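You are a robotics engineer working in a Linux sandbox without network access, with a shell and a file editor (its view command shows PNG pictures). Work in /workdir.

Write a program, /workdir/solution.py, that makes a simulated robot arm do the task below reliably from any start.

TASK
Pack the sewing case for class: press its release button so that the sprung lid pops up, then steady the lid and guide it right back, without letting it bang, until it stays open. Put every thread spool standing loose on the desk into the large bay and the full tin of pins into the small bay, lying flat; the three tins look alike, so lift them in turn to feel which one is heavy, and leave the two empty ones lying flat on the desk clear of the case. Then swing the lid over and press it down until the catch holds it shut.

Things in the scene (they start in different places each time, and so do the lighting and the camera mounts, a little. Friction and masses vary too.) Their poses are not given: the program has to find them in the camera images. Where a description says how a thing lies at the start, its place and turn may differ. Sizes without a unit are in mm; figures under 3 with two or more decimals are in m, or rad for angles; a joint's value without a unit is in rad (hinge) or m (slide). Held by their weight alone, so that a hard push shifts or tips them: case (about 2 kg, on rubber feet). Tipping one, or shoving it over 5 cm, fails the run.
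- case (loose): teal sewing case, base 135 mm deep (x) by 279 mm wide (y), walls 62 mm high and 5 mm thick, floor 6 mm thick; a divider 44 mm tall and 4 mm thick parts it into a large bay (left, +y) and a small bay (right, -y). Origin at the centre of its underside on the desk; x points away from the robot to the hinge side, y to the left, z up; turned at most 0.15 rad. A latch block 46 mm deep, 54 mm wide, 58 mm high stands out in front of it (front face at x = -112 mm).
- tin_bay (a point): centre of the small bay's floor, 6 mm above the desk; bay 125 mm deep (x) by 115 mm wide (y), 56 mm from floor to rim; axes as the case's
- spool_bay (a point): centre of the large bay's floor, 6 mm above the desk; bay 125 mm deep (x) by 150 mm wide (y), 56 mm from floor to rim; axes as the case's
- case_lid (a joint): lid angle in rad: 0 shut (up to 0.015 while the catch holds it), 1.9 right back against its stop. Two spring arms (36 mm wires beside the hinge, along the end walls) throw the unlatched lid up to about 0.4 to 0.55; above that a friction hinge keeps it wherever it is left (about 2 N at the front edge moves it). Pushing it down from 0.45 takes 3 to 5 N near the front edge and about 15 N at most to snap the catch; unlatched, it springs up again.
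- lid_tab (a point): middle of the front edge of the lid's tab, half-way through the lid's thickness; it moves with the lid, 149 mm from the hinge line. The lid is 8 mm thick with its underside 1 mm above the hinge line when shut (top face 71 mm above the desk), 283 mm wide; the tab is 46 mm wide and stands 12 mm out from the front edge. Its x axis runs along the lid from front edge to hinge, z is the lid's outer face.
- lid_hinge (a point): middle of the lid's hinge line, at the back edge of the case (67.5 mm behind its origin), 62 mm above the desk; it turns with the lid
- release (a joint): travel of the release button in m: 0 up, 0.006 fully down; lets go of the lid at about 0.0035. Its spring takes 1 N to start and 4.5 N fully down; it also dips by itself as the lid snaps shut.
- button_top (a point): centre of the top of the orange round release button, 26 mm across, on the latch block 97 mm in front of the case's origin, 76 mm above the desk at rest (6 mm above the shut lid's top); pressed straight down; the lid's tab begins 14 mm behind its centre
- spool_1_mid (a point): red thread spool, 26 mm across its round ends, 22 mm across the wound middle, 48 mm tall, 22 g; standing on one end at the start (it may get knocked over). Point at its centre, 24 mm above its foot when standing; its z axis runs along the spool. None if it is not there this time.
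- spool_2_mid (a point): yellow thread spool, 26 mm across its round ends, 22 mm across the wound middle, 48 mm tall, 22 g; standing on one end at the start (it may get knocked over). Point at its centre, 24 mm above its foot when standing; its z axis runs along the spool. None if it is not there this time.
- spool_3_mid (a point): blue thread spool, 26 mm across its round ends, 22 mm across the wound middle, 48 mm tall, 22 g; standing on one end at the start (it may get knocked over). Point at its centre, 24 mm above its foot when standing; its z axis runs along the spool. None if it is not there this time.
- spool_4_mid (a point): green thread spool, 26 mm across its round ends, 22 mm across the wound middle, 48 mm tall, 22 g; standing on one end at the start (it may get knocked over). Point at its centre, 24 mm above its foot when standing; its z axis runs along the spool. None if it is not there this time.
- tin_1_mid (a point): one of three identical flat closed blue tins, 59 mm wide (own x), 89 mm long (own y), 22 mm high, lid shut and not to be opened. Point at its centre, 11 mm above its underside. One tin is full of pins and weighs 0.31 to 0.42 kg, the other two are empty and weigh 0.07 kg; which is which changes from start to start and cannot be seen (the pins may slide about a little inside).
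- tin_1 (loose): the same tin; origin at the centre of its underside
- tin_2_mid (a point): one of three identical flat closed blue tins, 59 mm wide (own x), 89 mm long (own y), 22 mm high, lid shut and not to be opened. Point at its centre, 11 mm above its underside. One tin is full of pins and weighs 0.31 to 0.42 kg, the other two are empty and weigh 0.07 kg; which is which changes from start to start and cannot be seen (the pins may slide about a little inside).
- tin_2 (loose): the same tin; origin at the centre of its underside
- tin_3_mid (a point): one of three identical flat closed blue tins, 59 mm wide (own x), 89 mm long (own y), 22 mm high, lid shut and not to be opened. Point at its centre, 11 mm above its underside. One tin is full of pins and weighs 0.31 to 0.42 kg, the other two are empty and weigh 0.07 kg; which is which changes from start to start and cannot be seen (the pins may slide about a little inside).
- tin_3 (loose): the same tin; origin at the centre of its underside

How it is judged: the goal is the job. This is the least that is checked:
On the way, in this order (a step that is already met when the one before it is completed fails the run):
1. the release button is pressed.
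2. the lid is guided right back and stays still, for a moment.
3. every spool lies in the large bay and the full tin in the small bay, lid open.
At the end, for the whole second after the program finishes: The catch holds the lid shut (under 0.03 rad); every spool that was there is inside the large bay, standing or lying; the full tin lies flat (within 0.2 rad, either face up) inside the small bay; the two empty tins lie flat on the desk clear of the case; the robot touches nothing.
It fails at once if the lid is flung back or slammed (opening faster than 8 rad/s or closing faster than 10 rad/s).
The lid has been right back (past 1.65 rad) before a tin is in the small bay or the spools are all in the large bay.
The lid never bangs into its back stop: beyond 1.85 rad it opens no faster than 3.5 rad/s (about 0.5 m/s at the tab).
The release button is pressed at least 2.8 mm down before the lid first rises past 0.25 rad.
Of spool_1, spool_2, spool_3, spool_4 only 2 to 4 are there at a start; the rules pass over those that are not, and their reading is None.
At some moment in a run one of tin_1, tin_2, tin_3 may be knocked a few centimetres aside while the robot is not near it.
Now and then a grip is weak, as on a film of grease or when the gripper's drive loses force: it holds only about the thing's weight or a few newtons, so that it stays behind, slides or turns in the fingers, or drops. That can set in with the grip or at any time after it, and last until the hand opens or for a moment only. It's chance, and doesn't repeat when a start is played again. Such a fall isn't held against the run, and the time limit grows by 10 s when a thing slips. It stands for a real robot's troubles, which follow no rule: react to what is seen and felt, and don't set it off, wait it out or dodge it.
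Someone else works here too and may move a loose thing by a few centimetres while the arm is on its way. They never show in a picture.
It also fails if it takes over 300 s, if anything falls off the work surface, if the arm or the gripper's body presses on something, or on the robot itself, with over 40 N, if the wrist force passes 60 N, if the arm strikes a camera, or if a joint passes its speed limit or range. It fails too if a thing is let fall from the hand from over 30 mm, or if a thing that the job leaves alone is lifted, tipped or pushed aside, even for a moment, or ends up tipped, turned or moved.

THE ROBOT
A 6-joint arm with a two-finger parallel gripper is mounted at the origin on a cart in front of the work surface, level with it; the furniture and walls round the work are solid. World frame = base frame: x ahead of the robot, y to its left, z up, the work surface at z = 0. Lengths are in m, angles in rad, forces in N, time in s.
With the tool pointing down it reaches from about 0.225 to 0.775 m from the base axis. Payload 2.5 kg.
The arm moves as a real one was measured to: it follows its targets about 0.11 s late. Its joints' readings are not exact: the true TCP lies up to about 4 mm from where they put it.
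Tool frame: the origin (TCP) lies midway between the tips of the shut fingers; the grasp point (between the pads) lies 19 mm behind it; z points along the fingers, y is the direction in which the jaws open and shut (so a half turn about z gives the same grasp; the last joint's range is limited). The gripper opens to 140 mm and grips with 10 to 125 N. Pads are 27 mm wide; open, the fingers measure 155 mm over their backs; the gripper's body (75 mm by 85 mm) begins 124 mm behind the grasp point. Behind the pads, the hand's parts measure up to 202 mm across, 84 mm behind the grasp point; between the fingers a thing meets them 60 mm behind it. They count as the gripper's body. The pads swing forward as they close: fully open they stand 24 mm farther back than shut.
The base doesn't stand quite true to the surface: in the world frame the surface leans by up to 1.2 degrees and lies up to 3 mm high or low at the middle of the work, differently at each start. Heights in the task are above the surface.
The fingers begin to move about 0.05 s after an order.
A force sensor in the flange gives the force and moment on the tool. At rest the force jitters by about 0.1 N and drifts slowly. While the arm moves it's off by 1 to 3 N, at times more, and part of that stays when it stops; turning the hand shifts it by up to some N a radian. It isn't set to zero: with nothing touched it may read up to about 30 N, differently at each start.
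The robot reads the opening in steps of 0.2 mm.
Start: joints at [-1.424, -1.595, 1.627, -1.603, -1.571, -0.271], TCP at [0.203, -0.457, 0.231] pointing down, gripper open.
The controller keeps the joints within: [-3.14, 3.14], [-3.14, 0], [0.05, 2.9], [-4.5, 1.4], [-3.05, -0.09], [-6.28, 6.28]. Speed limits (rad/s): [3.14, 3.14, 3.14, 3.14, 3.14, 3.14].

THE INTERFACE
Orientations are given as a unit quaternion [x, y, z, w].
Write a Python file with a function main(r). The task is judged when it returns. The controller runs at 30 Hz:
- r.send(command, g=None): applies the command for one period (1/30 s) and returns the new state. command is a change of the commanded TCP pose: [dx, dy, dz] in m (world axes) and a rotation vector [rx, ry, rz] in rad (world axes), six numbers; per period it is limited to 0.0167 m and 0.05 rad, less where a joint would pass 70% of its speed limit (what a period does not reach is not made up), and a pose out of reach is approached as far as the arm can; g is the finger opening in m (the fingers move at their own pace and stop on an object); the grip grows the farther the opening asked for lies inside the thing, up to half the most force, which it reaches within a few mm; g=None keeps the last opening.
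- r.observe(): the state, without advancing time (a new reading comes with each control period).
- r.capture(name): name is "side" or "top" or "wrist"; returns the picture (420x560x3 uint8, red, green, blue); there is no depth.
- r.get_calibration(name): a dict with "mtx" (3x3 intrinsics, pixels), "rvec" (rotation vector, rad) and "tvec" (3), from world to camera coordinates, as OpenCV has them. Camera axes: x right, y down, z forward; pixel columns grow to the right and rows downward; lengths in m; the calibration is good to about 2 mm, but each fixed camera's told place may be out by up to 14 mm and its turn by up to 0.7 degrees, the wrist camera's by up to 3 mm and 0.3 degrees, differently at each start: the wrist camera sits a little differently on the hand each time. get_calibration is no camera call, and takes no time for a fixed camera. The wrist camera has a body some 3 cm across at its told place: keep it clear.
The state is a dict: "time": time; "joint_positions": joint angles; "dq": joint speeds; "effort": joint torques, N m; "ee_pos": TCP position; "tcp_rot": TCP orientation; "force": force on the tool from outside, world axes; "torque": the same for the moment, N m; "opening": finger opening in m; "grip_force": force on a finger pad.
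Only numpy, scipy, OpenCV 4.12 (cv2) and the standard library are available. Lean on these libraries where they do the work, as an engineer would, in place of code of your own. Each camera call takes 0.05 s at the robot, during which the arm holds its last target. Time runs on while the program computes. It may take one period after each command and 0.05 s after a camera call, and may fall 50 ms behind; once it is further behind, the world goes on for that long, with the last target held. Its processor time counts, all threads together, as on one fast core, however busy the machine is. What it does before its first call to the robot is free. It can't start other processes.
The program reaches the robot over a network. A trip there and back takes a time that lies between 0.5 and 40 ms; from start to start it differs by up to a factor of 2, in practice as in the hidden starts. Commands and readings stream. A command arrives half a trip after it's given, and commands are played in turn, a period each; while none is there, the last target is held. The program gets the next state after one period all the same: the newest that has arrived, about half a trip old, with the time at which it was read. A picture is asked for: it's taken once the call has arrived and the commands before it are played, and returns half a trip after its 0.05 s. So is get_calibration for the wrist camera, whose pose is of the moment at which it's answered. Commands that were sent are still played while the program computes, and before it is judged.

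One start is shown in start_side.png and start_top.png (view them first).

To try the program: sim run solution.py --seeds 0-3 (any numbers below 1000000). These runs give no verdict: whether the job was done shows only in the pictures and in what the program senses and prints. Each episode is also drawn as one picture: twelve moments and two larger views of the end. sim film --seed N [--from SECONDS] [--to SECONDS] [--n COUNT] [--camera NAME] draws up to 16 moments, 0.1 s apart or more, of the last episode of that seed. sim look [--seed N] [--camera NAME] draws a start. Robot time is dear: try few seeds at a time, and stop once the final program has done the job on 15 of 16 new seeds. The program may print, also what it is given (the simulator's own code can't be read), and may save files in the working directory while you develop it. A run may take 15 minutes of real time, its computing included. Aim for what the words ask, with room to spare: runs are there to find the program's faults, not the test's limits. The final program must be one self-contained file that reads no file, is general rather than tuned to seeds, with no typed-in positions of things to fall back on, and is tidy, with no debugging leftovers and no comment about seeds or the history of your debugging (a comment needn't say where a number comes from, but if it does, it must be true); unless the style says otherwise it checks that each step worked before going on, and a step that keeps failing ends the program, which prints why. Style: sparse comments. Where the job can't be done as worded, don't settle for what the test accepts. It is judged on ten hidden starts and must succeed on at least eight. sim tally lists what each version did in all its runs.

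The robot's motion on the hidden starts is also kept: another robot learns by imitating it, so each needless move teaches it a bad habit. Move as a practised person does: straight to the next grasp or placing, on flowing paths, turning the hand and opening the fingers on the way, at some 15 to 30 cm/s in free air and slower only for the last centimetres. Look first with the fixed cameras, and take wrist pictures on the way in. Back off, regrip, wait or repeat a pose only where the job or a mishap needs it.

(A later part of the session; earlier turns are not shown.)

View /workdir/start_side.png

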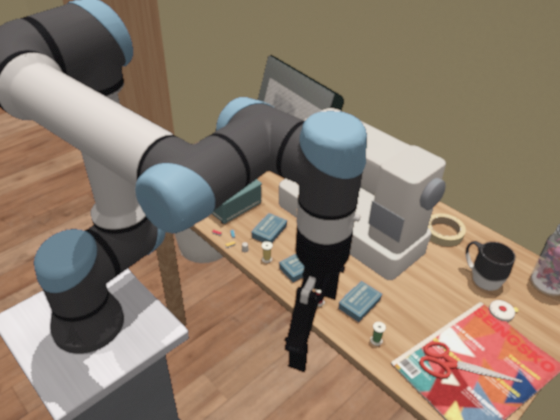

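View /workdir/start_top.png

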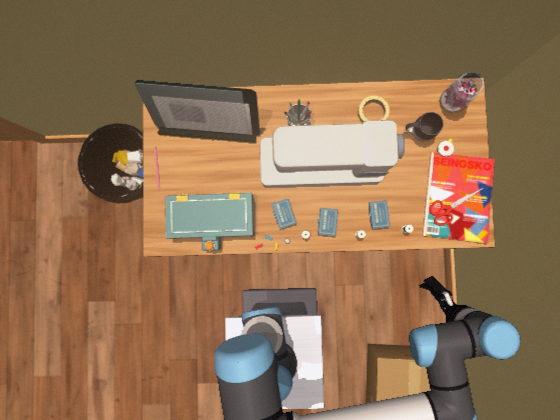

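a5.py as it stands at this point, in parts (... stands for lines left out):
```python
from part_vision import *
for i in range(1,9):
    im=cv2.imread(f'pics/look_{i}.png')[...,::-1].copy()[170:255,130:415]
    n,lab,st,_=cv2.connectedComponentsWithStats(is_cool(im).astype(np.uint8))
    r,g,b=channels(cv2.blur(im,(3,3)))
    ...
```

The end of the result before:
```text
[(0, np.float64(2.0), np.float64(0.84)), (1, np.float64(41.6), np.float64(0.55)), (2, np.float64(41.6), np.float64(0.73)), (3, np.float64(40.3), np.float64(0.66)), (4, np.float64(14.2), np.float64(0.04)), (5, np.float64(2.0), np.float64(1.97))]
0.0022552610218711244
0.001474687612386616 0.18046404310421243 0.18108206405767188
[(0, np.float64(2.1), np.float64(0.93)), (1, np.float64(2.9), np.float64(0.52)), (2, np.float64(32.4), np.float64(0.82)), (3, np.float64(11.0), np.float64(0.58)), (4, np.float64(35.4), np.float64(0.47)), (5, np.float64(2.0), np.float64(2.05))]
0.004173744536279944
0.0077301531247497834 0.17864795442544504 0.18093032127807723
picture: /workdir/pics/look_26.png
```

```bash
cd /workdir; cat > part_vision.py <<'E'
"""Pack the sewing case: open it, stow the spools and the full tin, and shut it."""
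import itertools
from collections import deque, namedtuple

import cv2
import numpy as np
from scipy.optimize import least_squares
from scipy.spatial.transform import Rotation

DT = 1 / 30
UP = np.array([0.0, 0.0, 1.0])
REACH = (0.225, 0.775)
PAD_HALF, FINGER_THICKNESS = 0.0135, 0.009

# The case in its own frame, the lid in the hinge's.
RIM, FLOOR = 0.062, 0.006
HINGE = np.array([0.0675, 0.0, RIM])
BUTTON = np.array([-0.097, 0.0, 0.076])
BUTTON_TRAVEL = 0.006
LID_UNDER, LID_OVER, LID_RADIUS, TAB_RADIUS = 0.001, 0.009, 0.137, 0.149
LID_STOP = 1.9
LID_HOLD_Y = -0.05  # beside the tab, clear of the striker under it
Bay = namedtuple("Bay", "centre half")
SPOOL_BAY = Bay(np.array([0.0, 0.0595]), np.array([0.0625, 0.075]))
TIN_BAY = Bay(np.array([0.0, -0.077]), np.array([0.0625, 0.0575]))

SPOOL_WIDTH, SPOOL_HEIGHT = 0.026, 0.048
THREAD_HUES = {"red": (335, 368), "yellow": (41, 70), "green": (80, 145), "blue": (207, 245)}
TIN_LENGTH, TIN_WIDTH, TIN_HEIGHT = 0.089, 0.059, 0.022
EMPTY_WEIGHT, FULL_WEIGHT = 0.69, 3.04

Spool = namedtuple("Spool", "xy axis")  # axis is None for a standing one
Grasp = namedtuple("Grasp", "xy yaw width opening")


class Failure(Exception):
    pass


# ---------------------------------------------------------------- geometry

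def box(x, y, z):
    return np.array(list(itertools.product(x, y, z)))


def block(length, width, height):
    return box((-length / 2, length / 2), (-width / 2, width / 2), (0, height))


BASE_BOX = block(0.135, 0.279, RIM)
LATCH_BOX = box((-0.112, -0.05), (-0.027, 0.027), (0, 0.058))
LID_BOX = box((-LID_RADIUS, 0), (-0.1415, 0.1415), (LID_UNDER, LID_OVER))
TAB_BOX = box((-TAB_RADIUS, -0.12), (-0.023, 0.023), (LID_UNDER, LID_OVER))
TIN_BOX = block(TIN_LENGTH, TIN_WIDTH, TIN_HEIGHT)


def turn(yaw):
    c, s = np.cos(yaw), np.sin(yaw)
    return np.array([[c, -s, 0], [s, c, 0], [0, 0, 1]])


def wrap_half(angle):
    return (angle + np.pi / 2) % np.pi - np.pi / 2


def apart(a, b):
    return np.hypot(a[0] - b[0], a[1] - b[1])


def to_world(pose, points):
    """pose is x, y, z, yaw."""
    return np.asarray(points) @ turn(pose[3]).T + pose[:3]


def to_local(pose, points):
    return (np.asarray(points)[..., :2] - pose[:2]) @ turn(pose[3])[:2, :2]


def on_lid(points, angle):
    c, s = np.cos(angle), np.sin(angle)
    return np.asarray(points) @ np.array([[c, 0, -s], [0, 1, 0], [s, 0, c]]) + HINGE


def case_parts(pose, lid):
    return [to_world(pose, p) for p in (BASE_BOX, LATCH_BOX, on_lid(LID_BOX, lid), on_lid(TAB_BOX, lid))]


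def tin_parts(pose):
    return [to_world(pose, TIN_BOX)]


def in_bay(bay, local, margin=0.0):
    return np.all(np.abs(local - bay.centre) < bay.half + margin, axis=-1)


def outline(centre, half):
    """Points all along the sides of an upright rectangle."""
    t = np.linspace(-1, 1, int(max(half) / 0.002))
    one = np.ones_like(t)
    return np.vstack([np.c_[t, one], np.c_[t, -one], np.c_[one, t], np.c_[-one, t]]) * half + centre


def clearance(points, xy, yaw, half):
    """Distance from a rectangle to the nearest of the points; negative if one is inside."""
    beyond = np.abs(to_local(np.r_[xy, 0, yaw], points)) - half
    return np.min(np.hypot(*np.maximum(beyond, 0).T) + np.minimum(beyond.max(1), 0), initial=1.0)


def outside(hulls, pixels):
    """Signed distance of pixels from the union of the convex hulls of point sets."""
    best = np.full(len(pixels), np.inf)
    for points in hulls:
        corners = points[cv2.convexHull(points.astype(np.float32), returnPoints=False).ravel()]
        sides = np.roll(corners, -1, 0) - corners
        normals = sides[:, ::-1] * (1, -1) / (np.hypot(*sides.T)[:, None] + 1e-9)
        best = np.minimum(best, (pixels @ normals.T - (normals * corners).sum(1)).max(1))
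    return best


# ---------------------------------------------------------------- seeing

class View:
    """A picture with the pose of the camera that took it."""

    def __init__(self, image, mtx, rot, centre):
        self.image, self.mtx, self.rot, self.centre = image, mtx, rot, centre

    def project(self, points):
        p = (points - self.centre) @ (self.mtx @ self.rot).T
        return p[..., :2] / p[..., 2:]

    def beyond(self, parts, pixels):
        """How many pixels each pixel lies outside the parts' silhouette."""
        return outside([self.project(part) for part in parts], pixels)

    def scale(self, point):
        """Metres per pixel at a point."""
        return self.rot[2] @ (point - self.centre) / self.mtx[0, 0]


class Plan:
    """A view redrawn as a map of the level plane at height z: rows run along x, columns along y."""

    def __init__(self, view, centre, half, z, step):
        self.corner, self.step = np.asarray(centre[:2]) - half, step
        cell = np.array([[0, step, self.corner[0]], [step, 0, self.corner[1]], [0, 0, z]])
        cell[:, 2] -= view.centre
        rows, cols = np.rint(np.ones(2) * half * 2 / step).astype(int)
        self.image = cv2.warpPerspective(view.image, view.mtx @ view.rot @ cell, (cols, rows),
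                                         flags=cv2.INTER_LINEAR | cv2.WARP_INVERSE_MAP)

    def xy(self, cells):
        return self.corner + self.step * np.asarray(cells)[..., ::-1]

    def points(self, mask):
        return self.corner + self.step * np.argwhere(mask)

    def colours(self, xy):
        cells = ((np.atleast_2d(xy) - self.corner) / self.step)[:, ::-1]
        return cv2.remap(self.image, cells[None].astype(np.float32), None, cv2.INTER_NEAREST)

    def rectangles(self, mask, least_area):
        """Centre, direction of the long side, length and width of each patch in a mask."""
        for contour in contours(mask):
            if cv2.contourArea(contour) * self.step ** 2 > least_area:
                corners = self.xy(cv2.boxPoints(cv2.minAreaRect(contour)))
                short, long = sorted(np.diff(corners[:3], axis=0), key=np.linalg.norm)
                yield (corners.mean(0), wrap_half(np.arctan2(long[1], long[0])),
                       np.linalg.norm(long) + self.step, np.linalg.norm(short) + self.step)

    def around(self, xy, yaw, half):
        return self.colours(outline(0, np.asarray(half)) @ turn(yaw)[:2, :2].T + xy)


def channels(image):
    return cv2.split(image.astype(np.float32))


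def hsv(image):
    return cv2.split(cv2.cvtColor(image.astype(np.float32), cv2.COLOR_RGB2HSV))


def is_wood(image):
    r, g, b = channels(image)
    return (r - b > 0.22 * r) & (r > g) & (r < 1.8 * g) & (g > b) & (r > 40)


def is_cool(image):
    r, g, b = channels(image)
    return (g - r > 3) & (b > r - 4) & (g > 30)


def is_white(image):
    r, g, b = channels(image)
    blueness = b / (r + 1)
    desk = is_wood(image[::4, ::4])
    limit = 0.45 + 0.52 * np.median(blueness[::4, ::4][desk]) if desk.any() else 0.76
    return (blueness > limit) & (r > 0.92 * g) & (r > 0.85 * b) & (g > 65)


def threads(image):
    """A mask for each colour of thread."""
    hue, saturation, value = hsv(image)
    vivid = (saturation > np.where(value > 235, 0.5, 0.35)) & (value > 35)
    hue = np.where(hue < 20, hue + 360, hue)
    return {name: vivid & (hue > low) & (hue < high) for name, (low, high) in THREAD_HUES.items()}


def morph(mask, operation, radius):
    kernel = cv2.getStructuringElement(cv2.MORPH_ELLIPSE, (2 * radius + 1,) * 2)
    return cv2.morphologyEx(mask.astype(np.uint8), operation, kernel) > 0


def grown(mask, radius):
    return morph(mask, cv2.MORPH_DILATE, radius)


def opened(mask, radius):
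    return morph(mask, cv2.MORPH_OPEN, radius)


def solid(mask, radius):
    """The mask with gaps and holes filled in."""
    filled = np.zeros(mask.shape, np.uint8)
    return cv2.drawContours(filled, contours(morph(mask, cv2.MORPH_CLOSE, radius)), -1, 1, -1)


def contours(mask):
    return cv2.findContours(mask.astype(np.uint8), cv2.RETR_EXTERNAL, cv2.CHAIN_APPROX_NONE)[0]


def edge_pixels(view, parts, search, others=()):
    """Pixels near the parts' silhouette at which something teal or blue borders on wood."""
    points = np.vstack(parts)
    reach = search / view.scale(points.mean(0))
    corners = view.project(points)
    low = np.maximum(corners.min(0) - reach - 5, 0).astype(int)
    high = np.maximum(corners.max(0) + reach + 5, 0).astype(int)
    image = view.image[low[1]:high[1], low[0]:high[0]]
    if min(image.shape[:2]) < 10:
        return np.empty((0, 2))
    wood = is_wood(image)
    edge = ~wood & grown(wood, 1) & grown(opened(is_cool(image), 1), 5) & ~grown(image[..., 1] < 24, 3)
    pixels = np.argwhere(edge)[:, ::-1] + low
    return pixels[(np.abs(view.beyond(parts, pixels)) < reach) & (view.beyond(others, pixels) > 4)]


def fit_outline(view, parts, guess, spread, search, others=()):
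    """Fit the silhouette of parts(pose) to the picture.

    Returns the pose and the length of outline, in metres, that agrees with it.
    """
    guess, spread = np.array(guess, float), np.array(spread, float)
    pixels = edge_pixels(view, parts(guess), search, others)
    if len(pixels) < 20:
        return guess, 0.0
    sample, scale = pixels[::len(pixels) // 160 + 1], view.scale(guess[:3])

    def residual(x, softness):
        d = (view.beyond(parts(guess + x * spread), sample) + 0.5) / softness
        return np.r_[np.sign(d) * np.sqrt(np.log1p(d * d)), 0.7 * x]

    x = np.zeros(len(guess))
    for softness in (0.012 / scale, 0.003 / scale + 0.5, 0.8):
        x = least_squares(residual, x, args=(softness,), method="lm", xtol=1e-2, ftol=1e-3, max_nfev=50).x
    pose = guess + x * spread
    return pose, np.sum(np.abs(view.beyond(parts(pose), pixels) + 0.5) < 1.8) * scale


def find_lid_angle(view, case):
    angles = np.linspace(0, LID_STOP + 0.04, 40)
    pixels = edge_pixels(view, [np.vstack([on for a in angles[::6] for on in case_parts(case, a)])], 0.3)[::2]
    pixels = pixels[view.beyond(case_parts(case, 0)[:2], pixels) > -2]
    votes = [np.exp(-((view.beyond(case_parts(case, a), pixels) + 0.5) / 2) ** 2).sum() for a in angles]
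    return min(angles[np.argmax(votes)], LID_STOP)


def find_shut_case(view, centre, half):
    plan = Plan(view, centre, half, RIM, 0.002)
    for xy, yaw, length, width in plan.rectangles(opened(solid(is_cool(plan.image), 3), 16), 0.025):
        if abs(length - 0.283) < 0.04 and abs(width - 0.137) < 0.04:
            guess = np.r_[xy, 0, wrap_half(yaw - np.pi / 2)]
            return fit_outline(view, lambda p: case_parts(p, 0), guess, (0.02, 0.02, 1e-5, 0.1), 0.025)[0]
    return None


def lid_hue(view, case):
    image = Plan(view, case, (0.05, 0.12), case[2] + RIM + LID_OVER, 0.003).image
    hue, _, value = hsv(image)
    return np.median(hue[is_cool(image) & (value > 60)])


def blue_patches(view, centre, half, z, teal):
    """Rectangles round what is tin blue, given the hue of the teal case in the same camera."""
    plan = Plan(view, centre, half, z, 0.002)
    hue, saturation, value = hsv(plan.image)
    blue = opened((hue > teal + 12) & (hue < teal + 55) & (saturation > 0.14) & (value > 50), 1)
    return plan, list(plan.rectangles(opened(solid(blue, 4), 6), 0.0012))


def find_flat_tins(view, centre, half, z, teal):
    """Poses of the tins that lie flat on the ground at height z, the likeliest first."""
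    plan, patches = blue_patches(view, centre, half, z + 0.7 * TIN_HEIGHT, teal)
    found = []
    for xy, yaw, length, width in patches:
        misfit = max(abs(length - TIN_LENGTH), abs(width - TIN_WIDTH))
        bare = is_wood(plan.around(xy, yaw, (length / 2 + 0.01, width / 2 + 0.01))).mean()
        if misfit < 0.013:
            found.append((misfit - 0.03 * bare, np.r_[xy, z, yaw]))
    return [pose for _, pose in sorted(found, key=lambda f: f[0])]


def find_standing_spools(view, centre, half, z):
    """Spools that stand on the desk at height z, known by their white top ends."""
    plan = Plan(view, centre, half, z + SPOOL_HEIGHT, 0.001)
    found = []
    for contour in contours(morph(is_white(plan.image), cv2.MORPH_CLOSE, 1)):
        if not 330 < cv2.contourArea(contour) < 2200:
            continue
        col, row, w, h = cv2.boundingRect(contour)
        blob = np.zeros((h + 2, w + 2), np.uint8)
        cv2.drawContours(blob, [contour], -1, 1, -1, offset=(1 - col, 1 - row))
        depth = cv2.distanceTransform(blob, cv2.DIST_L2, cv2.DIST_MASK_PRECISE)
        xy = plan.xy(np.argwhere(depth > depth.max() - 1.5).mean(0)[::-1] + (col - 1, row - 1))
        if 10.8 < depth.max() < 17 and is_wood(plan.around(xy, 0, (0.02, 0.02))).mean() > 0.45:
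            found.append(Spool(xy, None))
    return found


def find_lying_spools(view, centre, half, z):
    """Spools that lie on the ground at height z, known by their thread between pale ends."""
    plan = Plan(view, centre, half, z + 0.6 * SPOOL_WIDTH, 0.0015)
    found = []
    for mask in threads(plan.image).values():
        for xy, yaw, length, width in plan.rectangles(opened(mask, 4), 4e-4):
            if 0.032 < length < 0.052 and 0.014 < width < 0.029:
                rays = np.linspace(0.018, 0.029, 8)[:, None] * turn(yaw)[:2, 0]
                palest = [hsv(plan.colours(xy + side * rays))[1].min() for side in (1, -1)]
                if max(palest) < 0.4 and min(palest) < 0.27:
                    found.append(Spool(xy, yaw))
    return found


def find_obstacles(view, centre, z, known):
    """Points of whatever is neither desk, nor gripper, nor one of the known parts."""
    plan = Plan(view, centre, 0.075, z, 0.002)
    points = plan.points(opened(~is_wood(plan.image) & (plan.image.max(2) > 50), 1))
    pixels = view.project(np.c_[points, np.full(len(points), z)])
    return points[view.beyond(known, pixels) * view.scale(np.r_[centre, z]) > 0.004]
E
python3 - <<'E'
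s=open('/workdir/part_arm.py').read()
a=s.index("def pad_setback"); b=s.index("def rounded")
s=s[:a]+'''def main_joints(path, yaws):
    """Base, elbow and last joint along a path with the tool down, each up to a constant."""
    radius = np.hypot(path[:, 0], path[:, 1])
    base = np.arctan2(path[:, 1], path[:, 0]) - np.arcsin(0.1333 / radius)
    span = np.hypot(np.sqrt(radius ** 2 - 0.1333 ** 2) - 0.1, path[:, 2] + 0.181)
    return np.c_[base, 2 * np.arccos(np.minimum(span / 0.8172, 1)), base - yaws]


'''+s[b:]
s=s.replace("    ACCELERATION = 0.8\n","    ACCELERATION = 0.8\n    BUMP = 18.0\n")
s=s.replace('''        self.forces = deque([np.array(self.state["force"])], maxlen=30)
''','''        self.states = deque([self.state], maxlen=12)
        self.free_force = np.array(self.state["force"], float)
''')
s=s.replace('''    def force(self, samples=2):
        return np.mean(list(self.forces)[-samples:], axis=0)
''','''    def mean(self, key, samples):
        return np.mean([state[key] for state in list(self.states)[-samples:]], axis=0)

    def push(self):
        """The force on the hand beyond what it reads in free air."""
        return self.state["force"] - self.free_force

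    def tare(self, samples=8):
        self.free_force = self.mean("force", samples)
''')
s=s.replace('''        self.forces.append(np.array(self.state["force"]))
''','''        self.states.append(self.state)
''')
s=s.replace('''    def hold(self, seconds, opening=None):
        self.speed = 0.0
        for _ in range(round(seconds / DT)):
            self.step(self.pos, self.yaw, opening)
''','''    def hold(self, seconds, opening=None, until=None):
        self.speed = 0.0
        for _ in range(round(seconds / DT)):
            self.step(self.pos, self.yaw, opening)
            if until and until():
                return

    def relax(self, opening=None):
        """Take the target back to where the hand is, which ends a push."""
        self.step(self.at + 0.0003 * UP, self.yaw, opening)
        self.speed = 0.0

    def brake(self):
        velocity = self.velocity
        for share in np.linspace(1, 0, int(np.linalg.norm(velocity) / 0.07) + 2)[1:]:
            self.step(self.pos + share * velocity * DT, self.yaw)
        self.speed = 0.0
''')
s=s.replace('''        self.pos, self.rot, self.yaw = self.pos + shift, rot, yaw
''','''        self.pos, self.rot, self.yaw, self.velocity = self.pos + shift, rot, yaw, shift / DT
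''').replace("        self.speed = 0.0\n        self.states","        self.speed, self.velocity = 0.0, np.zeros(3)\n        self.states")
a=s.index("    def move(")
s=s[:a]+'''    def move(self, points, yaw=None, speed=0.28, end_speed=0.0, creep=(), blend=0.06,
             opening=None, late=0.0, turning=(0.0, 1.0), stop=None, bump=BUMP):
        """Flow through the points; returns False if stop() or a bump ended the move early.

        creep lists (length, speed) of slow last stretches. The fingers go to the opening after
        the length late, and the hand turns to the yaw within the given shares of the path.
        """
        path, arc = rounded([self.pos] + [np.asarray(p, float) for p in points], blend)
        ds = max(arc[1], 1e-7)
        share = np.clip((arc / (arc[-1] + 1e-9) - turning[0]) / (turning[1] - turning[0]), 0, 1)
        yaws = self.yaw + (0 if yaw is None else yaw - self.yaw) * share ** 2 * (3 - 2 * share)

        bend = np.linalg.norm(np.gradient(np.gradient(path, axis=0), axis=0), axis=1) / ds ** 2
        rates = np.abs(np.gradient(np.c_[main_joints(path, yaws), 1.45 * yaws], axis=0)).max(1) / ds
        limit = np.minimum(np.minimum(speed, 1.85 / (rates + 1e-6)), np.sqrt(1.2 / (bend + 1e-6)))
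        for length, slow in creep:
            limit = np.where(arc >= arc[-1] - length, np.minimum(limit, slow), limit)
        limit[0], limit[-1] = min(limit[0], self.speed), min(limit[-1], end_speed)
        ramp = 2 * self.ACCELERATION * arc
        square = np.minimum.accumulate(limit ** 2 - ramp) + ramp
        square = np.minimum.accumulate((square + ramp)[::-1])[::-1] - ramp
        v = np.sqrt(np.maximum(square, 1e-8))
        times = np.r_[0, np.cumsum(2 * ds / (v[1:] + v[:-1]))]

        for t in np.linspace(0, times[-1], int(np.ceil(times[-1] / DT)) + 1)[1:]:
            pos = np.array([np.interp(t, times, c) for c in path.T])
            self.step(pos, np.interp(t, times, yaws), opening if np.interp(t, times, arc) >= late else None)
            push = np.linalg.norm(self.push())
            if push > bump:
                self.relax()
                return False
            if stop and stop():
                self.speed = 0.0
                return False
            if push < 6 and np.linalg.norm(self.velocity) > 0.05:
                self.free_force += 0.08 * self.push()
        self.speed = v[-1]
        return True
'''
open('/workdir/part_arm.py','w').write(s)
E
cat > part_task.py <<'E'


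# ---------------------------------------------------------------- the job

class Desk:
    """The desk's plane, estimated from what the hand has touched and seen."""

    def __init__(self, middle):
        self.middle = middle
        self.rows = list(np.diag(1 / np.array([0.004, 0.012, 0.012])))
        self.values = [0.0] * 3
        self.plane = np.zeros(3)

    def terms(self, xy):
        return np.r_[1, xy[:2] - self.middle]

    def z(self, xy):
        return self.terms(xy) @ self.plane

    def above(self, xy, height):
        return np.r_[xy[:2], self.z(xy) + height]

    def learn(self, xy, z, error, relative_to=None):
        terms = self.terms(xy) - (0 if relative_to is None else self.terms(relative_to))
        self.rows.append(terms / error)
        self.values.append(z / error)
        self.plane = np.linalg.lstsq(np.array(self.rows), np.array(self.values), rcond=None)[0]


class Tin:
    def __init__(self, pose):
        self.pose, self.weight = pose, None

    @property
    def full(self):
        return self.weight is not None and self.weight > (EMPTY_WEIGHT + FULL_WEIGHT) / 2


class Job:
    PASSING = 0.04  # speed at which a wrist picture is taken on the way in

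    def __init__(self, robot):
        self.arm = Arm(robot)
        self.first_top = view = self.arm.look("top")
        self.arm.hold(0.1)
        self.empty_hand_effort = self.arm.mean("effort", 4)[3]

        area = (np.mean(REACH), 0), (np.ptp(REACH) / 2, REACH[1])
        self.case = find_shut_case(view, *area)
        if self.case is None:
            raise Failure("the case is not in the top picture")
        self.lid = 0.0
        self.teal = {"top": lid_hue(view, self.case)}
        self.tins = [Tin(pose) for pose in find_flat_tins(view, *area, 0, self.teal["top"])[:3]]
        self.spools = [s for s in find_standing_spools(view, *area, 0) if np.hypot(*s.xy) < REACH[1]]
        if len(self.tins) < 3 or not self.spools:
            raise Failure(f"only {len(self.tins)} tins and {len(self.spools)} spools are in the top picture")
        self.unpacked = len(self.spools)
        self.taken = []  # points in the large bay that spools take up, in the case's frame

        places = np.array([self.case[:2]] + [t.pose[:2] for t in self.tins] + [s.xy for s in self.spools])
        self.area = (places.min(0) + places.max(0)) / 2, np.ptp(places, axis=0) / 2 + (0.12, 0.16)
        self.desk = Desk(self.area[0])
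        self.seen_case_z = 0.0

    def run(self):
        self.open_case()
        self.stow_spools()
        self.stow_full_tin()
        self.shut_case()

    # ------------------------------------------------------------ keeping track

    def at_case(self, point):
        p = to_world(self.case, point)
        return self.desk.above(p, point[2])

    def ground(self, xy):
        local = to_local(self.case, xy)
        return self.desk.z(xy) + FLOOR * (in_bay(TIN_BAY, local) or in_bay(SPOOL_BAY, local))

    def track_case(self, view, height_error=1e-5):
        """Update the case's pose from a wrist picture; returns how far it has moved."""
        pose, agreed = fit_outline(view, lambda p: case_parts(p, self.lid), self.case,
                                   (0.03, 0.03, height_error, 0.15), 0.055)
        if agreed < 0.2:
            return 0.0
        moved, self.case = apart(pose, self.case), pose
        return moved

    def correct_top_camera(self, shift):
        mtx, rot, centre = self.arm.cameras["top"]
        self.first_top.centre = centre + np.r_[shift, 0]
        self.arm.cameras["top"] = mtx, rot, self.first_top.centre

    def loose_spools(self, view, centre, half):
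        z = self.desk.z(centre)
        standing = find_standing_spools(view, centre, half, z)
        lying = [s for s in find_lying_spools(view, centre, half, z)
                 if all(apart(s.xy, other.xy) > 0.024 for other in standing)]
        return [s for s in standing + lying if not in_bay(SPOOL_BAY, to_local(self.case, s.xy), 0.003)]

    def survey(self):
        """Update the loose things from the top camera."""
        view = self.last_top = self.arm.look("top")

        def is_new(xy):
            now, then = (Plan(v, xy, 0.008, 0.013, 0.002).image.astype(float) for v in (view, self.first_top))
            return np.abs(now - then).mean() > 20

        self.spools = [s for s in self.loose_spools(view, *self.area) if s.axis is None or is_new(s.xy)]
        for pose in find_flat_tins(view, *self.area, 0, self.teal["top"])[:3]:
            nearest = min(self.tins, key=lambda t: apart(t.pose, pose))
            if apart(nearest.pose, pose) < 0.08:
                nearest.pose = pose

    def look_wide(self, xy):
        """After a mishap: a wrist picture from high above a place."""
        arm = self.arm
        arm.move([self.desk.above(arm.pos, max(0.11, arm.pos[2])), self.desk.above(self.before_lid(xy, 0.03), 0.18)],
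                 yaw=0, opening=0.1, late=max(0.0, 0.09 - arm.pos[2]), turning=(0.4, 1), bump=40)
        arm.hold(0.2)
        arm.tare(4)
        return arm.look("wrist")

    def step_aside(self):
        """After a mishap: draw the arm out of the top camera's way and survey."""
        arm = self.arm
        arm.move([self.desk.above(arm.pos, 0.18), self.at_case((-0.2, 0.08, 0.18))], yaw=0, bump=40)
        arm.hold(0.2)
        self.survey()

    # ------------------------------------------------------------ paths and grasps

    def before_lid(self, xy, limit):
        """The place, drawn forward to at most the case's x = limit if it is by the open lid."""
        x, y = to_local(self.case, xy)
        return to_world(self.case, (min(x, limit) if y > -0.2 else x, y, 0))[:2]

    def route(self, xy, height, lid_limit=0.04):
        """Up, across in front of the open lid, and down to a height above a place."""
        start, cruise = self.arm.pos, height + 0.02
        if apart(start, xy) < 0.045 and start[2] > self.desk.z(start) + 0.06:
            return [self.desk.above(xy, height)]
        begin = start if start[2] > self.desk.z(start) + cruise else self.desk.above(start, cruise)
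        end = self.desk.above(xy, cruise)
        (x0, y0), (x1, y1) = to_local(self.case, [start, end])
        points = [begin, end, self.desk.above(xy, height)]
        if (y0 + 0.19) * (y1 + 0.19) < 0:
            share = (y0 + 0.19) / (y0 - y1)
            if x0 + share * (x1 - x0) > lid_limit:
                gate = to_world(self.case, (lid_limit, -0.19, 0))
                points.insert(1, np.r_[gate[:2], begin[2] + share * (end[2] - begin[2])])
        return points

    def choose_grasp(self, view, xy, shape, options):
        """Of the options (yaw, width, shift along the pads), the grasp with the most room for the fingers."""
        z = self.ground(xy)
        walls = np.vstack([outline(*SPOOL_BAY), outline(*TIN_BAY), outline(0, (0.0675, 0.1395)),
                           outline((-0.09, 0), (0.022, 0.027))])
        walls = to_world(self.case, np.c_[walls, np.zeros(len(walls))])[:, :2]
        lid = to_world(self.case, [(0.085, y, 0) for y in np.linspace(-0.14, 0.14, 40)])[:, :2]
        points = np.vstack([find_obstacles(view, xy, z + 0.02, case_parts(self.case, self.lid) + [shape]),
                            walls[np.hypot(*(walls - xy).T) < 0.09]])
        ranked = []
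        for (yaw, width, shift), play in itertools.product(options, (0.013, 0.009, 0.005)):
            at, half = xy + shift * turn(yaw)[:2, 0], width / 2 + play
            room = min(clearance(points, at, yaw, (PAD_HALF, half + FINGER_THICKNESS)),
                       clearance(lid, at, yaw, (0.02, half + 0.035)) + 0.004, play, 0.009)
            score = room + 0.1 * play - 0.0025 * abs(yaw - options[0][0]) - 0.15 * abs(shift)
            ranked.append((score, Grasp(at, yaw, width, 2 * half)))
        return max(ranked, key=lambda r: r[0])[1]

    def spool_grasp(self, view, spool, yaw):
        z = self.ground(spool.xy)
        if spool.axis is None:
            angles = np.linspace(0, 2 * np.pi, 12, endpoint=False)
            shape = [np.r_[spool.xy + 0.0145 * turn(a)[:2, 0], z + h] for a in angles for h in (0, SPOOL_HEIGHT)]
            options = [(a, SPOOL_WIDTH, 0) for a in (yaw, *np.linspace(-1.2, 1.2, 9))]
        else:
            shape = to_world(np.r_[spool.xy, z, spool.axis], block(SPOOL_HEIGHT, SPOOL_WIDTH, SPOOL_WIDTH))
            options = [(spool.axis, SPOOL_WIDTH, s) for s in (0, -0.008, 0.008)]
            options += [(wrap_half(spool.axis + np.pi / 2), SPOOL_HEIGHT, s) for s in (0, -0.006, 0.006)]
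        return self.choose_grasp(view, spool.xy, np.array(shape), options)

    def reach_down(self, grasp, height):
        """Bring the open fingers round a thing, to a height above the ground."""
        arm = self.arm
        end = np.r_[grasp.xy, self.ground(grasp.xy) + height]
        top = np.r_[grasp.xy, max(arm.pos[2] - 0.022, end[2] + 0.01)]
        share = np.linalg.norm(top - arm.pos) / (np.linalg.norm(top - arm.pos) + top[2] - end[2])
        if arm.move([top, end], yaw=grasp.yaw, speed=0.15, creep=[(0.012, 0.06)], blend=0.015,
                    opening=grasp.opening, turning=(0, share), bump=8):
            return True
        if arm.pos[2] < end[2] + 0.005:
            arm.move([arm.pos + 0.004 * UP], bump=40)
            return True
        return False

    def close_on(self, grasp):
        arm = self.arm
        arm.hold(0.6, grasp.width - 0.016, until=lambda: arm.state["grip_force"] > 40)
        arm.hold(0.07)
        return not self.lost(grasp) and arm.state["opening"] < grasp.width + 0.005

    def lost(self, grasp):
        return self.arm.state["opening"] < grasp.width - 0.013

    def weak(self):
        return self.arm.state["grip_force"] < 15

    def set_down(self, point, slide):
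        """Lower what is held until it rests; it may have slid down in the fingers by the length slide."""
        arm = self.arm
        arm.tare()
        end = point - 0.008 * UP
        top = np.r_[end[:2], max(arm.pos[2] - 0.008, end[2] + 0.005)]
        return not arm.move([top, end], speed=0.15, creep=[(slide + 0.008, 0.035), (0.013, 0.02)], blend=0.006, bump=6)

    def release(self, opening):
        self.arm.hold(0.4, opening, until=lambda: self.arm.state["opening"] > opening - 0.002)

    def back_off(self, grasp):
        self.release(grasp.opening)
        self.arm.move([self.desk.above(self.arm.pos, 0.09)], end_speed=0.1, bump=40)

    # ------------------------------------------------------------ the lid

    def open_case(self):
        arm = self.arm
        arm.move([self.at_case(BUTTON + (0.01, 0, 0.065))], yaw=self.case[3], opening=0,
                 end_speed=self.PASSING, bump=40)
        arm.tare()
        view, from_top = arm.look("wrist"), self.case
        if not self.track_case(view, height_error=0.005):
            raise Failure("the case is not in the wrist picture")
        self.seen_case_z = self.case[2]
        self.teal["wrist"] = lid_hue(view, self.case)
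        self.correct_top_camera(self.case[:2] - from_top[:2])

        for _ in range(4):
            if self.lid < 0.2 and not self.press_button():
                arm.move([self.at_case(BUTTON + (0.01, 0, 0.08))], bump=40)
            else:
                self.guide_lid_back()
                self.lid = LID_STOP
            arm.hold(0.1)
            view = arm.look("wrist")
            self.track_case(view)
            self.lid = find_lid_angle(view, self.case)
            if self.lid > 1.74:
                return
            front = self.at_case(BUTTON + (-0.007, 0, 0.06))
            arm.move([np.r_[front[:2], arm.pos[2]], front], blend=0.03)
        raise Failure(f"the lid does not stay open (at {self.lid:.2f} rad)")

    def press_button(self):
        arm = self.arm
        spot = self.at_case(BUTTON + (-0.007, 0, 0))
        spot[2] = self.seen_case_z + BUTTON[2]
        if arm.move([spot + 0.025 * UP, spot - 0.014 * UP], yaw=self.case[3], turning=(0, 0.5), speed=0.15,
                    creep=[(0.02, 0.035), (0.014, 0.016)], blend=0.015, bump=9):
            return False
        if abs(arm.pos[2] + BUTTON_TRAVEL - spot[2]) > 0.008:
            return False
        self.desk.learn(spot, arm.pos[2] + BUTTON_TRAVEL - BUTTON[2], 0.001)
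        self.lid = 0.45
        return True

    def guide_lid_back(self):
        """Carry the lid's front edge round on the side of the shut fingers."""
        def tip(angle):
            # The fingers rise a little faster than the edge, so that friction helps to lift it.
            overlap = np.interp(angle, (0.4, 1.3), (0.026, 0.012))
            edge = on_lid((-LID_RADIUS, LID_HOLD_Y, LID_UNDER), angle) - overlap * UP
            face = on_lid((overlap - LID_RADIUS, LID_HOLD_Y, LID_UNDER), angle)
            return self.at_case((edge if angle < np.pi / 2 else face) - (PAD_HALF, 0, 0))

        arm = self.arm
        angles = np.linspace(max(self.lid - 0.12, 0.4), LID_STOP - 0.03, 20)
        before = tip(angles[0]) - turn(self.case[3]) @ (0.008, 0, 0)
        arm.move([np.r_[arm.pos[:2], before[2]], before], speed=0.15, end_speed=0.05, blend=0.015, bump=35)
        arm.move([tip(a) for a in angles], speed=0.15, creep=[(0.015, 0.05)], bump=14,
                 stop=lambda: apart(arm.pos, tip(angles[-1])) < 0.012 and arm.push()[0] < -6)

    def shut_case(self):
        def tip(angle):
            face = on_lid((0.011 - LID_RADIUS, LID_HOLD_Y, LID_OVER), angle)
            face[0] = max(face[0], on_lid((-LID_RADIUS, 0, LID_OVER), angle)[0])
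            return self.at_case(face + (PAD_HALF, 0, 0))

        arm = self.arm
        for _ in range(4):
            start = LID_STOP if self.lid > 1.5 else self.lid + 0.15
            behind = tip(start) + turn(self.case[3]) @ (0.01 * np.sin(start), 0, 0)
            top = self.at_case(on_lid((-LID_RADIUS, LID_HOLD_Y, LID_UNDER), min(start, np.pi / 2)) + (-0.02, 0, 0.028))
            points = [top, np.r_[behind[:2], top[2]], behind]
            angles = np.linspace(start - 0.08, 0.09, 24)
            arm.move(points[start < 1.2:], yaw=self.case[3], speed=0.22, end_speed=0.06, blend=0.025, opening=0)
            if arm.move([tip(a) for a in angles], speed=0.16, end_speed=0.02):
                shut = tip(0)
                arm.move([shut - 0.004 * UP], speed=0.02, creep=[(0.009, 0.011)], bump=24,
                         stop=lambda: arm.push()[2] > 12 and arm.at[2] < shut[2] + 0.001)
                arm.relax()
            arm.move([np.r_[arm.pos[:2], max(arm.pos[2] + 0.02, tip(0)[2] + 0.095)]], speed=0.2, bump=45)
            view = arm.look("wrist")
            self.lid = 0.0
            self.track_case(view)
            self.lid = find_lid_angle(view, self.case)
            if self.lid < 0.15:
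                return
        raise Failure(f"the catch does not hold the lid (at {self.lid:.2f} rad)")

    # ------------------------------------------------------------ the spools

    def stow_spools(self):
        self.survey()
        mishaps = 0
        while self.spools or self.unpacked > 0:
            if not self.spools:
                self.step_aside()
                if not self.spools:
                    self.recount(self.look_wide(self.at_case((0.03, 0, 0))))
                    if self.unpacked > 0 and not self.spools:
                        raise Failure("a spool is lost: it is neither on the desk nor in the case")
            elif self.stow_spool(min(self.spools, key=lambda s: apart(s.xy, self.case))):
                self.unpacked -= 1
                self.survey()
            else:
                mishaps += 1
                if mishaps > 7:
                    raise Failure("a spool cannot be got into its bay")

    def stow_spool(self, spool):
        arm = self.arm
        spool, grasp = self.approach_spool(spool)
        if spool is None:
            return False
        height = 0.027 if spool.axis is None else 0.005
        if not (self.reach_down(grasp, height) and self.close_on(grasp)):
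            self.back_off(grasp)
            return False
        start = arm.pos
        half = ((SPOOL_WIDTH if spool.axis is None else SPOOL_WIDTH + SPOOL_HEIGHT - grasp.width) / 2, grasp.width / 2)

        def on_ground():
            return arm.at[2] < start[2] + 0.012

        for _ in range(4):
            slot = self.free_slot(half)
            if not arm.move(self.route(self.at_case(np.r_[slot, 0]), height + 0.072), yaw=self.case[3],
                            turning=(0.15, 0.9), end_speed=self.PASSING, blend=0.04,
                            stop=lambda: self.lost(grasp) or (self.weak() and on_ground())):
                if self.lost(grasp) or not on_ground():
                    break
                arm.move([start + 0.0005 * UP], speed=0.06, bump=8)
                self.release(grasp.opening)
                if not self.close_on(grasp):
                    break
                continue
            self.track_case(arm.look("wrist"))
            rest = self.at_case(np.r_[slot, FLOOR + start[2] - self.desk.z(start)])
            rest[2] -= self.ground(start) - self.desk.z(start)
            touched = self.set_down(rest, slide=0.02)
            if self.lost(grasp):
                break
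            self.taken.append(outline(slot, half))
            early = arm.pos[2] - rest[2]
            if early < 0.018:
                if touched and abs(early) < 0.009:
                    self.desk.learn(rest, self.desk.z(rest) - self.desk.z(start) + early, 0.0025, relative_to=start)
                self.release(grasp.width + 0.014)
                return True
            arm.move([self.desk.above(arm.pos, height + 0.08)], bump=40)
        self.recover_spool(spool, grasp, start)
        return False

    def approach_spool(self, spool):
        """Move above a spool and look at it; returns it with its grasp, or None twice."""
        arm = self.arm
        grasp = self.spool_grasp(self.last_top, spool, 0.0)
        for _ in range(3):
            arm.move(self.route(spool.xy, 0.108), yaw=grasp.yaw, turning=(0.15, 1), end_speed=self.PASSING,
                     opening=grasp.width + 0.026, late=0.05)
            view = arm.look("wrist")
            near = self.loose_spools(view, spool.xy, 0.08)
            self.spools = [s for s in self.spools if apart(s.xy, spool.xy) > 0.05] + near
            if not near:
                break
            expected, spool = spool, min(near, key=lambda s: apart(s.xy, spool.xy))
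            grasp = self.spool_grasp(view, spool, arm.yaw)
            if apart(spool.xy, expected.xy) < 0.025:
                return spool, grasp
        self.look_for_spools(spool.xy)
        return None, None

    def free_slot(self, half):
        """Where in the large bay, in the case's frame, to put a spool with the given footprint."""
        taken = np.vstack(self.taken + [outline(*SPOOL_BAY)])
        usual = [SPOOL_BAY.centre + (x, y) for x in (0.027, -0.027) for y in (0.031, -0.031)]
        others = [SPOOL_BAY.centre + (x, y) for x in np.linspace(-0.04, 0.04, 7) for y in np.linspace(-0.045, 0.045, 9)]
        reach = max(half[0], PAD_HALF), half[1] + 0.007 + FINGER_THICKNESS
        return max(usual + others, key=lambda slot: min(clearance(taken, slot, 0, reach), 0.007))

    def recover_spool(self, spool, grasp, start):
        arm = self.arm
        arm.brake()
        if not self.lost(grasp):
            self.put_back(grasp, start)
        elif arm.at[2] > start[2] + 0.05 or apart(arm.at, start) > 0.01:
            self.spools = [s for s in self.spools if apart(s.xy, spool.xy) > 0.02]
            self.look_for_spools(arm.at)

    def put_back(self, grasp, start):
        """Return what is held to where it was picked up."""
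        arm = self.arm
        arm.move([np.r_[arm.pos[:2], start[2] + 0.11], start + 0.11 * UP, start + 0.05 * UP], yaw=grasp.yaw,
                 speed=0.2, end_speed=self.PASSING, turning=(0.1, 0.8), blend=0.03, bump=40)
        self.set_down(start, slide=0.05)
        self.back_off(grasp)

    def look_for_spools(self, xy):
        view = self.look_wide(xy[:2] + (0.02, 0))
        centre = self.arm.pos[:2] - (0.05, 0)
        seen = self.loose_spools(view, centre, (0.12, 0.2))
        self.spools = [s for s in self.spools if all(apart(s.xy, other.xy) > 0.03 for other in seen)] + seen
        if to_local(self.case, self.arm.pos)[1] > -0.14:
            self.recount(view)

    def recount(self, view):
        """Take stock of the large bay, by the colours of thread in it, from a picture taken above the case."""
        self.track_case(view)
        z = self.desk.z(self.case) + 0.02
        plan = Plan(view, self.case, (0.09, 0.16), z, 0.0015)
        patches = [to_local(self.case, plan.points(opened(mask, 1))) for mask in threads(plan.image).values()]
        patches = [p[in_bay(SPOOL_BAY, p)] for p in patches]
        patches = [p for p in patches if len(p) > 25]
        self.taken += [p[::3] + shift for p in patches for shift in ((0.004, 0), (-0.004, 0), (0, 0.004), (0, -0.004))]
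        self.unpacked = min(self.unpacked, self.spool_count - len(patches))
        seen = self.loose_spools(view, self.case, (0.12, 0.2))
        self.spools = [s for s in self.spools if all(apart(s.xy, other.xy) > 0.03 for other in seen)] + seen

    # ------------------------------------------------------------ the tins

    def stow_full_tin(self):
        for _ in range(10):
            if all(t.weight is not None and not t.full for t in self.tins):
                max(self.tins, key=lambda t: t.weight).weight = None
            tin = min(self.tins, key=lambda t: (not t.full, t.weight is not None, apart(t.pose, self.arm.pos)))
            grasp = self.approach_tin(tin)
            start = self.lift_tin(tin, grasp) if grasp else None
            if start is None:
                continue
            if not tin.full:
                self.set_down(start, slide=0.02)
                self.release(grasp.opening)
            elif self.carry_tin(tin, grasp, start):
                return
        raise Failure("the full tin cannot be got into its bay")

    def see_tin(self, view, tin, centre, half):
        """Update a tin's pose from a wrist picture; returns whether it is there."""
        others = [t for t in self.tins if t is not tin]
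        poses = [p for p in find_flat_tins(view, centre, half, self.ground(centre), self.teal["wrist"])
                 if all(apart(p, t.pose) > 0.055 for t in others)]
        if not poses:
            return False
        tin.pose = min(poses, key=lambda p: apart(p, tin.pose))
        offset = self.seen_case_z - self.desk.z(self.at_case(BUTTON))
        pose, agreed = fit_outline(view, tin_parts, tin.pose + (0, 0, offset, 0), (0.01, 0.01, 0.002, 0.1), 0.012,
                                   case_parts(self.case, self.lid))
        if agreed > 0.2 and abs(pose[2] - offset - self.desk.z(pose)) < 0.012:
            tin.pose = pose
            self.desk.learn(pose, pose[2] - offset, 0.0025)
        return True

    def approach_tin(self, tin):
        arm = self.arm
        for _ in range(3):
            expected = tin.pose
            arm.move(self.route(expected, 0.085), yaw=expected[3], turning=(0.15, 1), end_speed=self.PASSING,
                     opening=TIN_WIDTH + 0.026, late=0.05)
            view = arm.look("wrist")
            if not self.see_tin(view, tin, expected, 0.12):
                self.look_for_tin(tin, expected)
            elif apart(tin.pose, expected) < 0.025:
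                options = [(tin.pose[3], TIN_WIDTH, shift) for shift in (0, -0.008, 0.008)]
                return self.choose_grasp(view, tin.pose[:2], tin_parts(tin.pose)[0], options)
        return None

    def look_for_tin(self, tin, xy):
        view = self.look_wide(xy[:2] + (0.02, 0))
        if self.see_tin(view, tin, self.arm.pos[:2] - (0.03, 0), (0.14, 0.22)):
            return
        raise Failure("a tin is not lying flat where it should be")

    def lift_tin(self, tin, grasp):
        """Grasp a tin, lift it a little and weigh it; returns where the hand took it, or None."""
        arm = self.arm
        if self.reach_down(grasp, 0.003):
            start = arm.pos
            for _ in range(3):
                unloaded = arm.free_force[2]
                if not self.close_on(grasp):
                    break
                arm.move([start + 0.02 * UP], speed=0.1, bump=35, stop=self.weak)
                arm.hold(0.4 if tin.weight is None else 0.1, until=self.weak)
                if self.lost(grasp):
                    break
                if not self.weak():
                    if tin.weight is None:
                        # The wrist joint carries the load on an arm of 0.1 m, and reads steadier than the sensor.
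                        by_joint = (self.empty_hand_effort - arm.mean("effort", 5)[3]) / 0.1
                        tin.weight = 0.7 * by_joint + 0.3 * (unloaded - arm.mean("force", 7)[2])
                        print(f"tin weighs {tin.weight:.1f} N", by_joint, unloaded - arm.mean("force", 7)[2])
                    arm.tare(3)
                    return start
                arm.move([start], speed=0.05, bump=8)
                self.release(grasp.opening)
        self.back_off(grasp)
        return None

    def carry_tin(self, tin, grasp, start):
        """Take the lifted tin to the small bay; returns whether it then lies flat in it."""
        arm = self.arm
        height = start[2] - self.ground(start)
        middle = TIN_BAY.centre + ((grasp.xy - tin.pose[:2]) @ turn(grasp.yaw)[:2, 0], 0)
        arrived = arm.move(self.route(self.at_case(np.r_[middle, 0]), height + 0.074, lid_limit=0.012),
                           yaw=self.case[3], turning=(0.15, 0.85), end_speed=self.PASSING, blend=0.03,
                           stop=lambda: self.lost(grasp))
        if arrived:
            self.track_case(arm.look("wrist"))
            self.set_down(self.at_case(np.r_[middle, FLOOR + height]), slide=0.025)
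            self.release(TIN_WIDTH + 0.012)
            arm.move([self.desk.above(arm.pos, 0.115)], end_speed=0.08, bump=35)
            view = arm.look("wrist")
        elif self.lost(grasp):
            arm.brake()
            view = self.look_wide(arm.at[:2] + (0.02, 0))
        else:
            self.put_back(grasp, start)
            return False
        tin.pose = np.r_[arm.pos, tin.pose[3]]
        if not self.see_tin(view, tin, arm.pos[:2] - (0.03, 0), (0.14, 0.22)):
            self.look_for_tin(tin, arm.pos)
        return in_bay(TIN_BAY, to_local(self.case, tin_parts(tin.pose)[0]), 0.003).all()


def main(r):
    try:
        Job(r).run()
    except Failure as failure:
        print("Stopped:", failure)
    else:
        print("The case is packed and shut.")
E
sed -i 's/        self.unpacked = len(self.spools)/        self.spool_count = self.unpacked = len(self.spools)/' part_task.py
sh mk.sh
cat > a6.py <<'E'
import pickle,time
from solution import *
np.set_printoptions(precision=4,suppress=True,linewidth=170)
def load(k):
    log,vs=pickle.load(open(f'd/{k}.pkl','rb')); return log,[View(*v[2:]) for v in vs]
if __name__=='__main__':
  _,A=load('203592'); _,B=load('464177')
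  area=(0.5,0),(0.275,0.775)
  for i in [*range(1,9),*range(11,27)]:
    v=View(cv2.imread(f'pics/look_{i}.png')[...,::-1].copy(),A[0].mtx,A[0].rot,A[0].centre); t=time.time()
    c=find_shut_case(v,*area); h=lid_hue(v,c); ts=find_flat_tins(v,*area,0,h); sp=[s for s in find_standing_spools(v,*area,0)]
    print(i,c,round(h),len(ts),[t[:2].round(2).tolist() for t in ts[:4]],[s.xy.round(2).tolist() for s in sp],len(find_lying_spools(v,*area,0)),round(time.time()-t,3))
  for V,case,ks in ((A,np.array([.5105,.2066,.0025,-.13]),(1,3,8,11,14,19,20,22)),(B,np.array([.4867,.261,.0017,-.125]),(1,2,3,8,11,19))):
    teal=lid_hue(V[1],case); print('teal',teal)
    for k in ks: t=time.time(); print(k,find_lid_angle(V[k],case),time.time()-t)
    for k,v in enumerate(V):
        if v.centre[2]<.6:
            c=v.centre[:2]+(.06,0)
            print(k,[s.xy for s in find_standing_spools(v,c,(.14,.22),0)],find_lying_spools(v,c,(.14,.22),0),find_flat_tins(v,c,(.14,.22),0,teal))
  print(find_lying_spools(B[20],*area,0))
E
python3 a6.py
```

```text
1 [ 0.5605  0.2081  0.     -0.178 ] 155 3 [[0.51, -0.45], [0.49, -0.25], [0.47, -0.12]] [[0.41, -0.19], [0.37, -0.47]] 3 0.063
2 [0.5183 0.219  0.     0.1266] 144 3 [[0.52, -0.24], [0.51, -0.06], [0.47, -0.37]] [[0.46, -0.14], [0.44, -0.44], [0.43, -0.24]] 0 0.05
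3 [ 0.52    0.214  -0.     -0.1245] 150 3 [[0.5, -0.22], [0.51, -0.38], [0.51, -0.06]] [[0.46, -0.13], [0.44, -0.3], [0.42, -0.17]] 3 0.047
4 [0.5503 0.1976 0.     0.0066] 161 3 [[0.51, -0.23], [0.51, -0.02], [0.48, -0.36]] [[0.47, -0.45], [0.39, -0.31]] 1 0.047
5 [ 0.4672  0.2836  0.     -0.1245] 156 3 [[0.48, -0.22], [0.47, -0.05], [0.48, -0.37]] [[0.41, -0.13], [0.39, -0.29], [0.38, -0.21], [0.38, -0.38]] 3 0.05
6 [ 0.5822  0.2218 -0.      0.0683] 142 3 [[0.5, -0.24], [0.49, -0.1], [0.45, -0.44]] [[0.43, -0.29], [0.43, -0.24], [0.4, -0.16]] 3 0.049
7 [ 0.5189  0.2852  0.     -0.0912] 163 3 [[0.5, -0.25], [0.51, -0.03], [0.5, -0.38]] [[0.74, -0.53], [0.44, -0.11], [0.43, -0.4], [0.41, -0.34], [0.41, -0.19]] 2 0.049
8 [0.511  0.2988 0.     0.1332] 160 3 [[0.5, -0.22], [0.51, -0.33], [0.52, -0.08]] [[0.41, -0.17], [0.41, -0.23], [0.41, -0.39]] 3 0.048
11 [0.4923 0.2608 0.     0.0808] 122 0 [] [[0.43, -0.1], [0.42, -0.24], [0.39, -0.39]] 3 0.048
12 [ 0.5281  0.2515 -0.      0.0392] 154 3 [[0.5, -0.04], [0.5, -0.23], [0.49, -0.37]] [[0.44, -0.45], [0.44, -0.28], [0.4, -0.15], [0.4, -0.36]] 2 0.046
13 [ 0.4957  0.2363 -0.     -0.1082] 143 1 [[0.51, -0.38]] [[0.43, -0.13], [0.41, -0.33], [0.41, -0.4]] 2 0.048
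14 [ 0.5013  0.2229  0.     -0.1802] 162 3 [[0.48, -0.25], [0.44, -0.42], [0.47, -0.08]] [[0.39, -0.28], [0.37, -0.19], [0.35, -0.46]] 0 0.048
15 [ 0.515   0.2578 -0.     -0.1569] 163 3 [[0.46, -0.12], [0.5, -0.41], [0.47, -0.25]] [[0.44, -0.41], [0.39, -0.33], [0.38, -0.17], [0.38, -0.23]] 3 0.047
16 [0.5912 0.1969 0.     0.1051] 156 3 [[0.52, -0.26], [0.52, -0.09], [0.5, -0.41]] [[0.43, -0.3], [0.42, -0.13], [0.42, -0.21]] 2 0.049
17 [0.4807 0.2244 0.     0.109 ] 156 3 [[0.46, -0.37], [0.49, -0.04], [0.45, -0.21]] [[0.42, -0.13], [0.38, -0.37]] 2 0.054
18 [ 0.5022  0.2349  0.     -0.0038] 146 0 [] [[0.76, 0.05], [0.76, -0.53], [0.43, -0.12], [0.4, -0.25]] 2 0.053
19 [ 0.5841  0.2135 -0.     -0.0688] 157 3 [[0.5, -0.13], [0.5, -0.26], [0.52, -0.42]] [[0.45, -0.34], [0.45, -0.44], [0.41, -0.17], [0.41, -0.29]] 3 0.048
20 [ 0.5096  0.2241  0.     -0.0563] 117 0 [] [[0.43, -0.4], [0.42, -0.12], [0.42, -0.34], [0.4, -0.22]] 2 0.049
21 [ 0.5152  0.2348 -0.     -0.1483] 149 3 [[0.52, -0.42], [0.5, -0.09], [0.47, -0.27]] [[0.46, -0.18], [0.41, -0.13]] 1 0.046
22 [ 0.4941  0.281  -0.     -0.0172] 150 3 [[0.5, -0.4], [0.49, -0.26], [0.51, -0.04]] [[0.46, -0.13], [0.42, -0.44], [0.42, -0.19]] 0 0.049
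23 [0.4955 0.2936 0.     0.0003] 160 2 [[0.5, -0.1], [0.5, -0.25]] [[0.44, -0.34], [0.44, -0.18], [0.39, -0.27]] 1 0.046
24 [ 0.4983  0.2079  0.     -0.1769] 158 3 [[0.44, -0.33], [0.48, -0.15], [0.49, -0.01]] [[0.43, -0.08], [0.42, -0.42], [0.37, -0.18]] 2 0.048
25 [ 0.5415  0.1979 -0.      0.001 ] 148 3 [[0.45, -0.38], [0.49, -0.03], [0.48, -0.22]] [[0.44, -0.29], [0.43, -0.45], [0.42, -0.12], [0.39, -0.18]] 3 0.052
26 [ 0.5497  0.2639 -0.     -0.1777] 148 3 [[0.49, -0.23], [0.47, -0.39], [0.51, -0.06]] [[0.47, -0.14], [0.4, -0.26], [0.4, -0.4], [0.39, -0.21]] 1 0.051
teal 167.36842
1 0.0 0.013010740280151367
3 1.9 0.014611244201660156
8 1.6415384615384616 0.013550758361816406
11 1.8902564102564103 0.014921188354492188
14 1.0446153846153845 0.011785030364990234
19 1.8405128205128205 0.01341867446899414
20 1.9 0.013244867324829102
22 0.0 0.012390851974487305
1 [] [] []
3 [] [] []
6 [array([ 0.4437, -0.1303]), array([ 0.4292, -0.2973]), array([ 0.412 , -0.1709])] [] [array([ 0.4834, -0.2202,  0.    , -0.1419])]
8 [] [] []
9 [array([ 0.4456, -0.3067]), array([ 0.4093, -0.1712]), array([ 0.2776, -0.0782])] [] [array([ 0.4915, -0.3701,  0.    ,  0.    ])]
11 [] [] []
12 [array([ 0.4448, -0.3091]), array([ 0.2899, -0.173 ])] [] []
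14 [] [] []
15 [] [] [array([ 0.4982, -0.0589,  0.    , -0.19  ]), array([ 0.49  , -0.2224,  0.    , -0.1526])]
16 [] [] [array([ 0.4902, -0.2209,  0.    , -0.1599]), array([ 0.5044, -0.0607,  0.    , -0.1526])]
17 [] [] [array([ 0.49  , -0.2203,  0.    , -0.1651]), array([ 0.5011, -0.0654,  0.    , -0.1974]), array([ 0.4932, -0.3799,  0.    ,  0.    ])]
18 [] [] [array([ 0.493 , -0.3785,  0.    ,  0.0526]), array([ 0.4959, -0.2219,  0.    , -0.1149]), array([ 0.4983, -0.0649,  0.    , -0.1974])]
19 [] [] [array([ 0.4968, -0.0622,  0.    , -0.1882])]
20 [] [] [array([ 0.4976, -0.0586,  0.    ,  0.    ]), array([ 0.5019,  0.1369,  0.    , -0.1326])]
22 [] [] []
teal 167.72728
1 0.0 0.011503219604492188
2 0.44769230769230767 0.011112213134765625
3 1.8405128205128205 0.014634132385253906
8 1.8405128205128205 0.013297080993652344
11 1.8405128205128205 0.014093875885009766
19 1.8405128205128205 0.014261245727539062
1 [] [] []
2 [] [] []
3 [] [] []
6 [array([ 0.4317, -0.1427]), array([ 0.4108, -0.3064]), array([ 0.4008, -0.2192])] [] []
8 [] [Spool(xy=array([0.6069, 0.4908]), axis=np.float64(1.1525725251152061))] []
9 [array([ 0.4105, -0.3054]), array([ 0.3979, -0.3949]), array([ 0.398 , -0.2191])] [] []
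11 [] [Spool(xy=array([0.5173, 0.2174]), axis=np.float64(0.16514864617529312))] []
12 [array([ 0.4339, -0.1372]), array([ 0.407 , -0.3034]), array([ 0.3972, -0.3924])] [] []
14 [array([ 0.4337, -0.1404])] [Spool(xy=array([0.5163, 0.2164]), axis=np.float64(0.0)), Spool(xy=array([0.4807, 0.0586]), axis=np.float64(0.7853986149475523))] [array([ 0.4895, -0.0614,  0.    , -0.245 ])]
15 [array([ 0.3963, -0.3911])] [] []
17 [array([ 0.4328, -0.1381])] [] [array([ 0.4954, -0.3791,  0.    , -0.0768]), array([ 0.4993, -0.2249,  0.    ,  0.    ])]
18 [] [] []
19 [] [Spool(xy=array([0.5174, 0.2187]), axis=np.float64(0.19739567273748748)), Spool(xy=array([0.4797, 0.0574]), axis=np.float64(0.7188301592057167))] [array([ 0.4866, -0.0621,  0.    , -0.245 ])]
[Spool(xy=array([0.5086, 0.2216]), axis=np.float64(0.16514778589226586)), Spool(xy=array([ 0.3983, -0.1825]), axis=np.float64(-1.5707963267948966)), Spool(xy=array([0.4725, 0.0643]), axis=np.float64(0.7853981633974483))]
```

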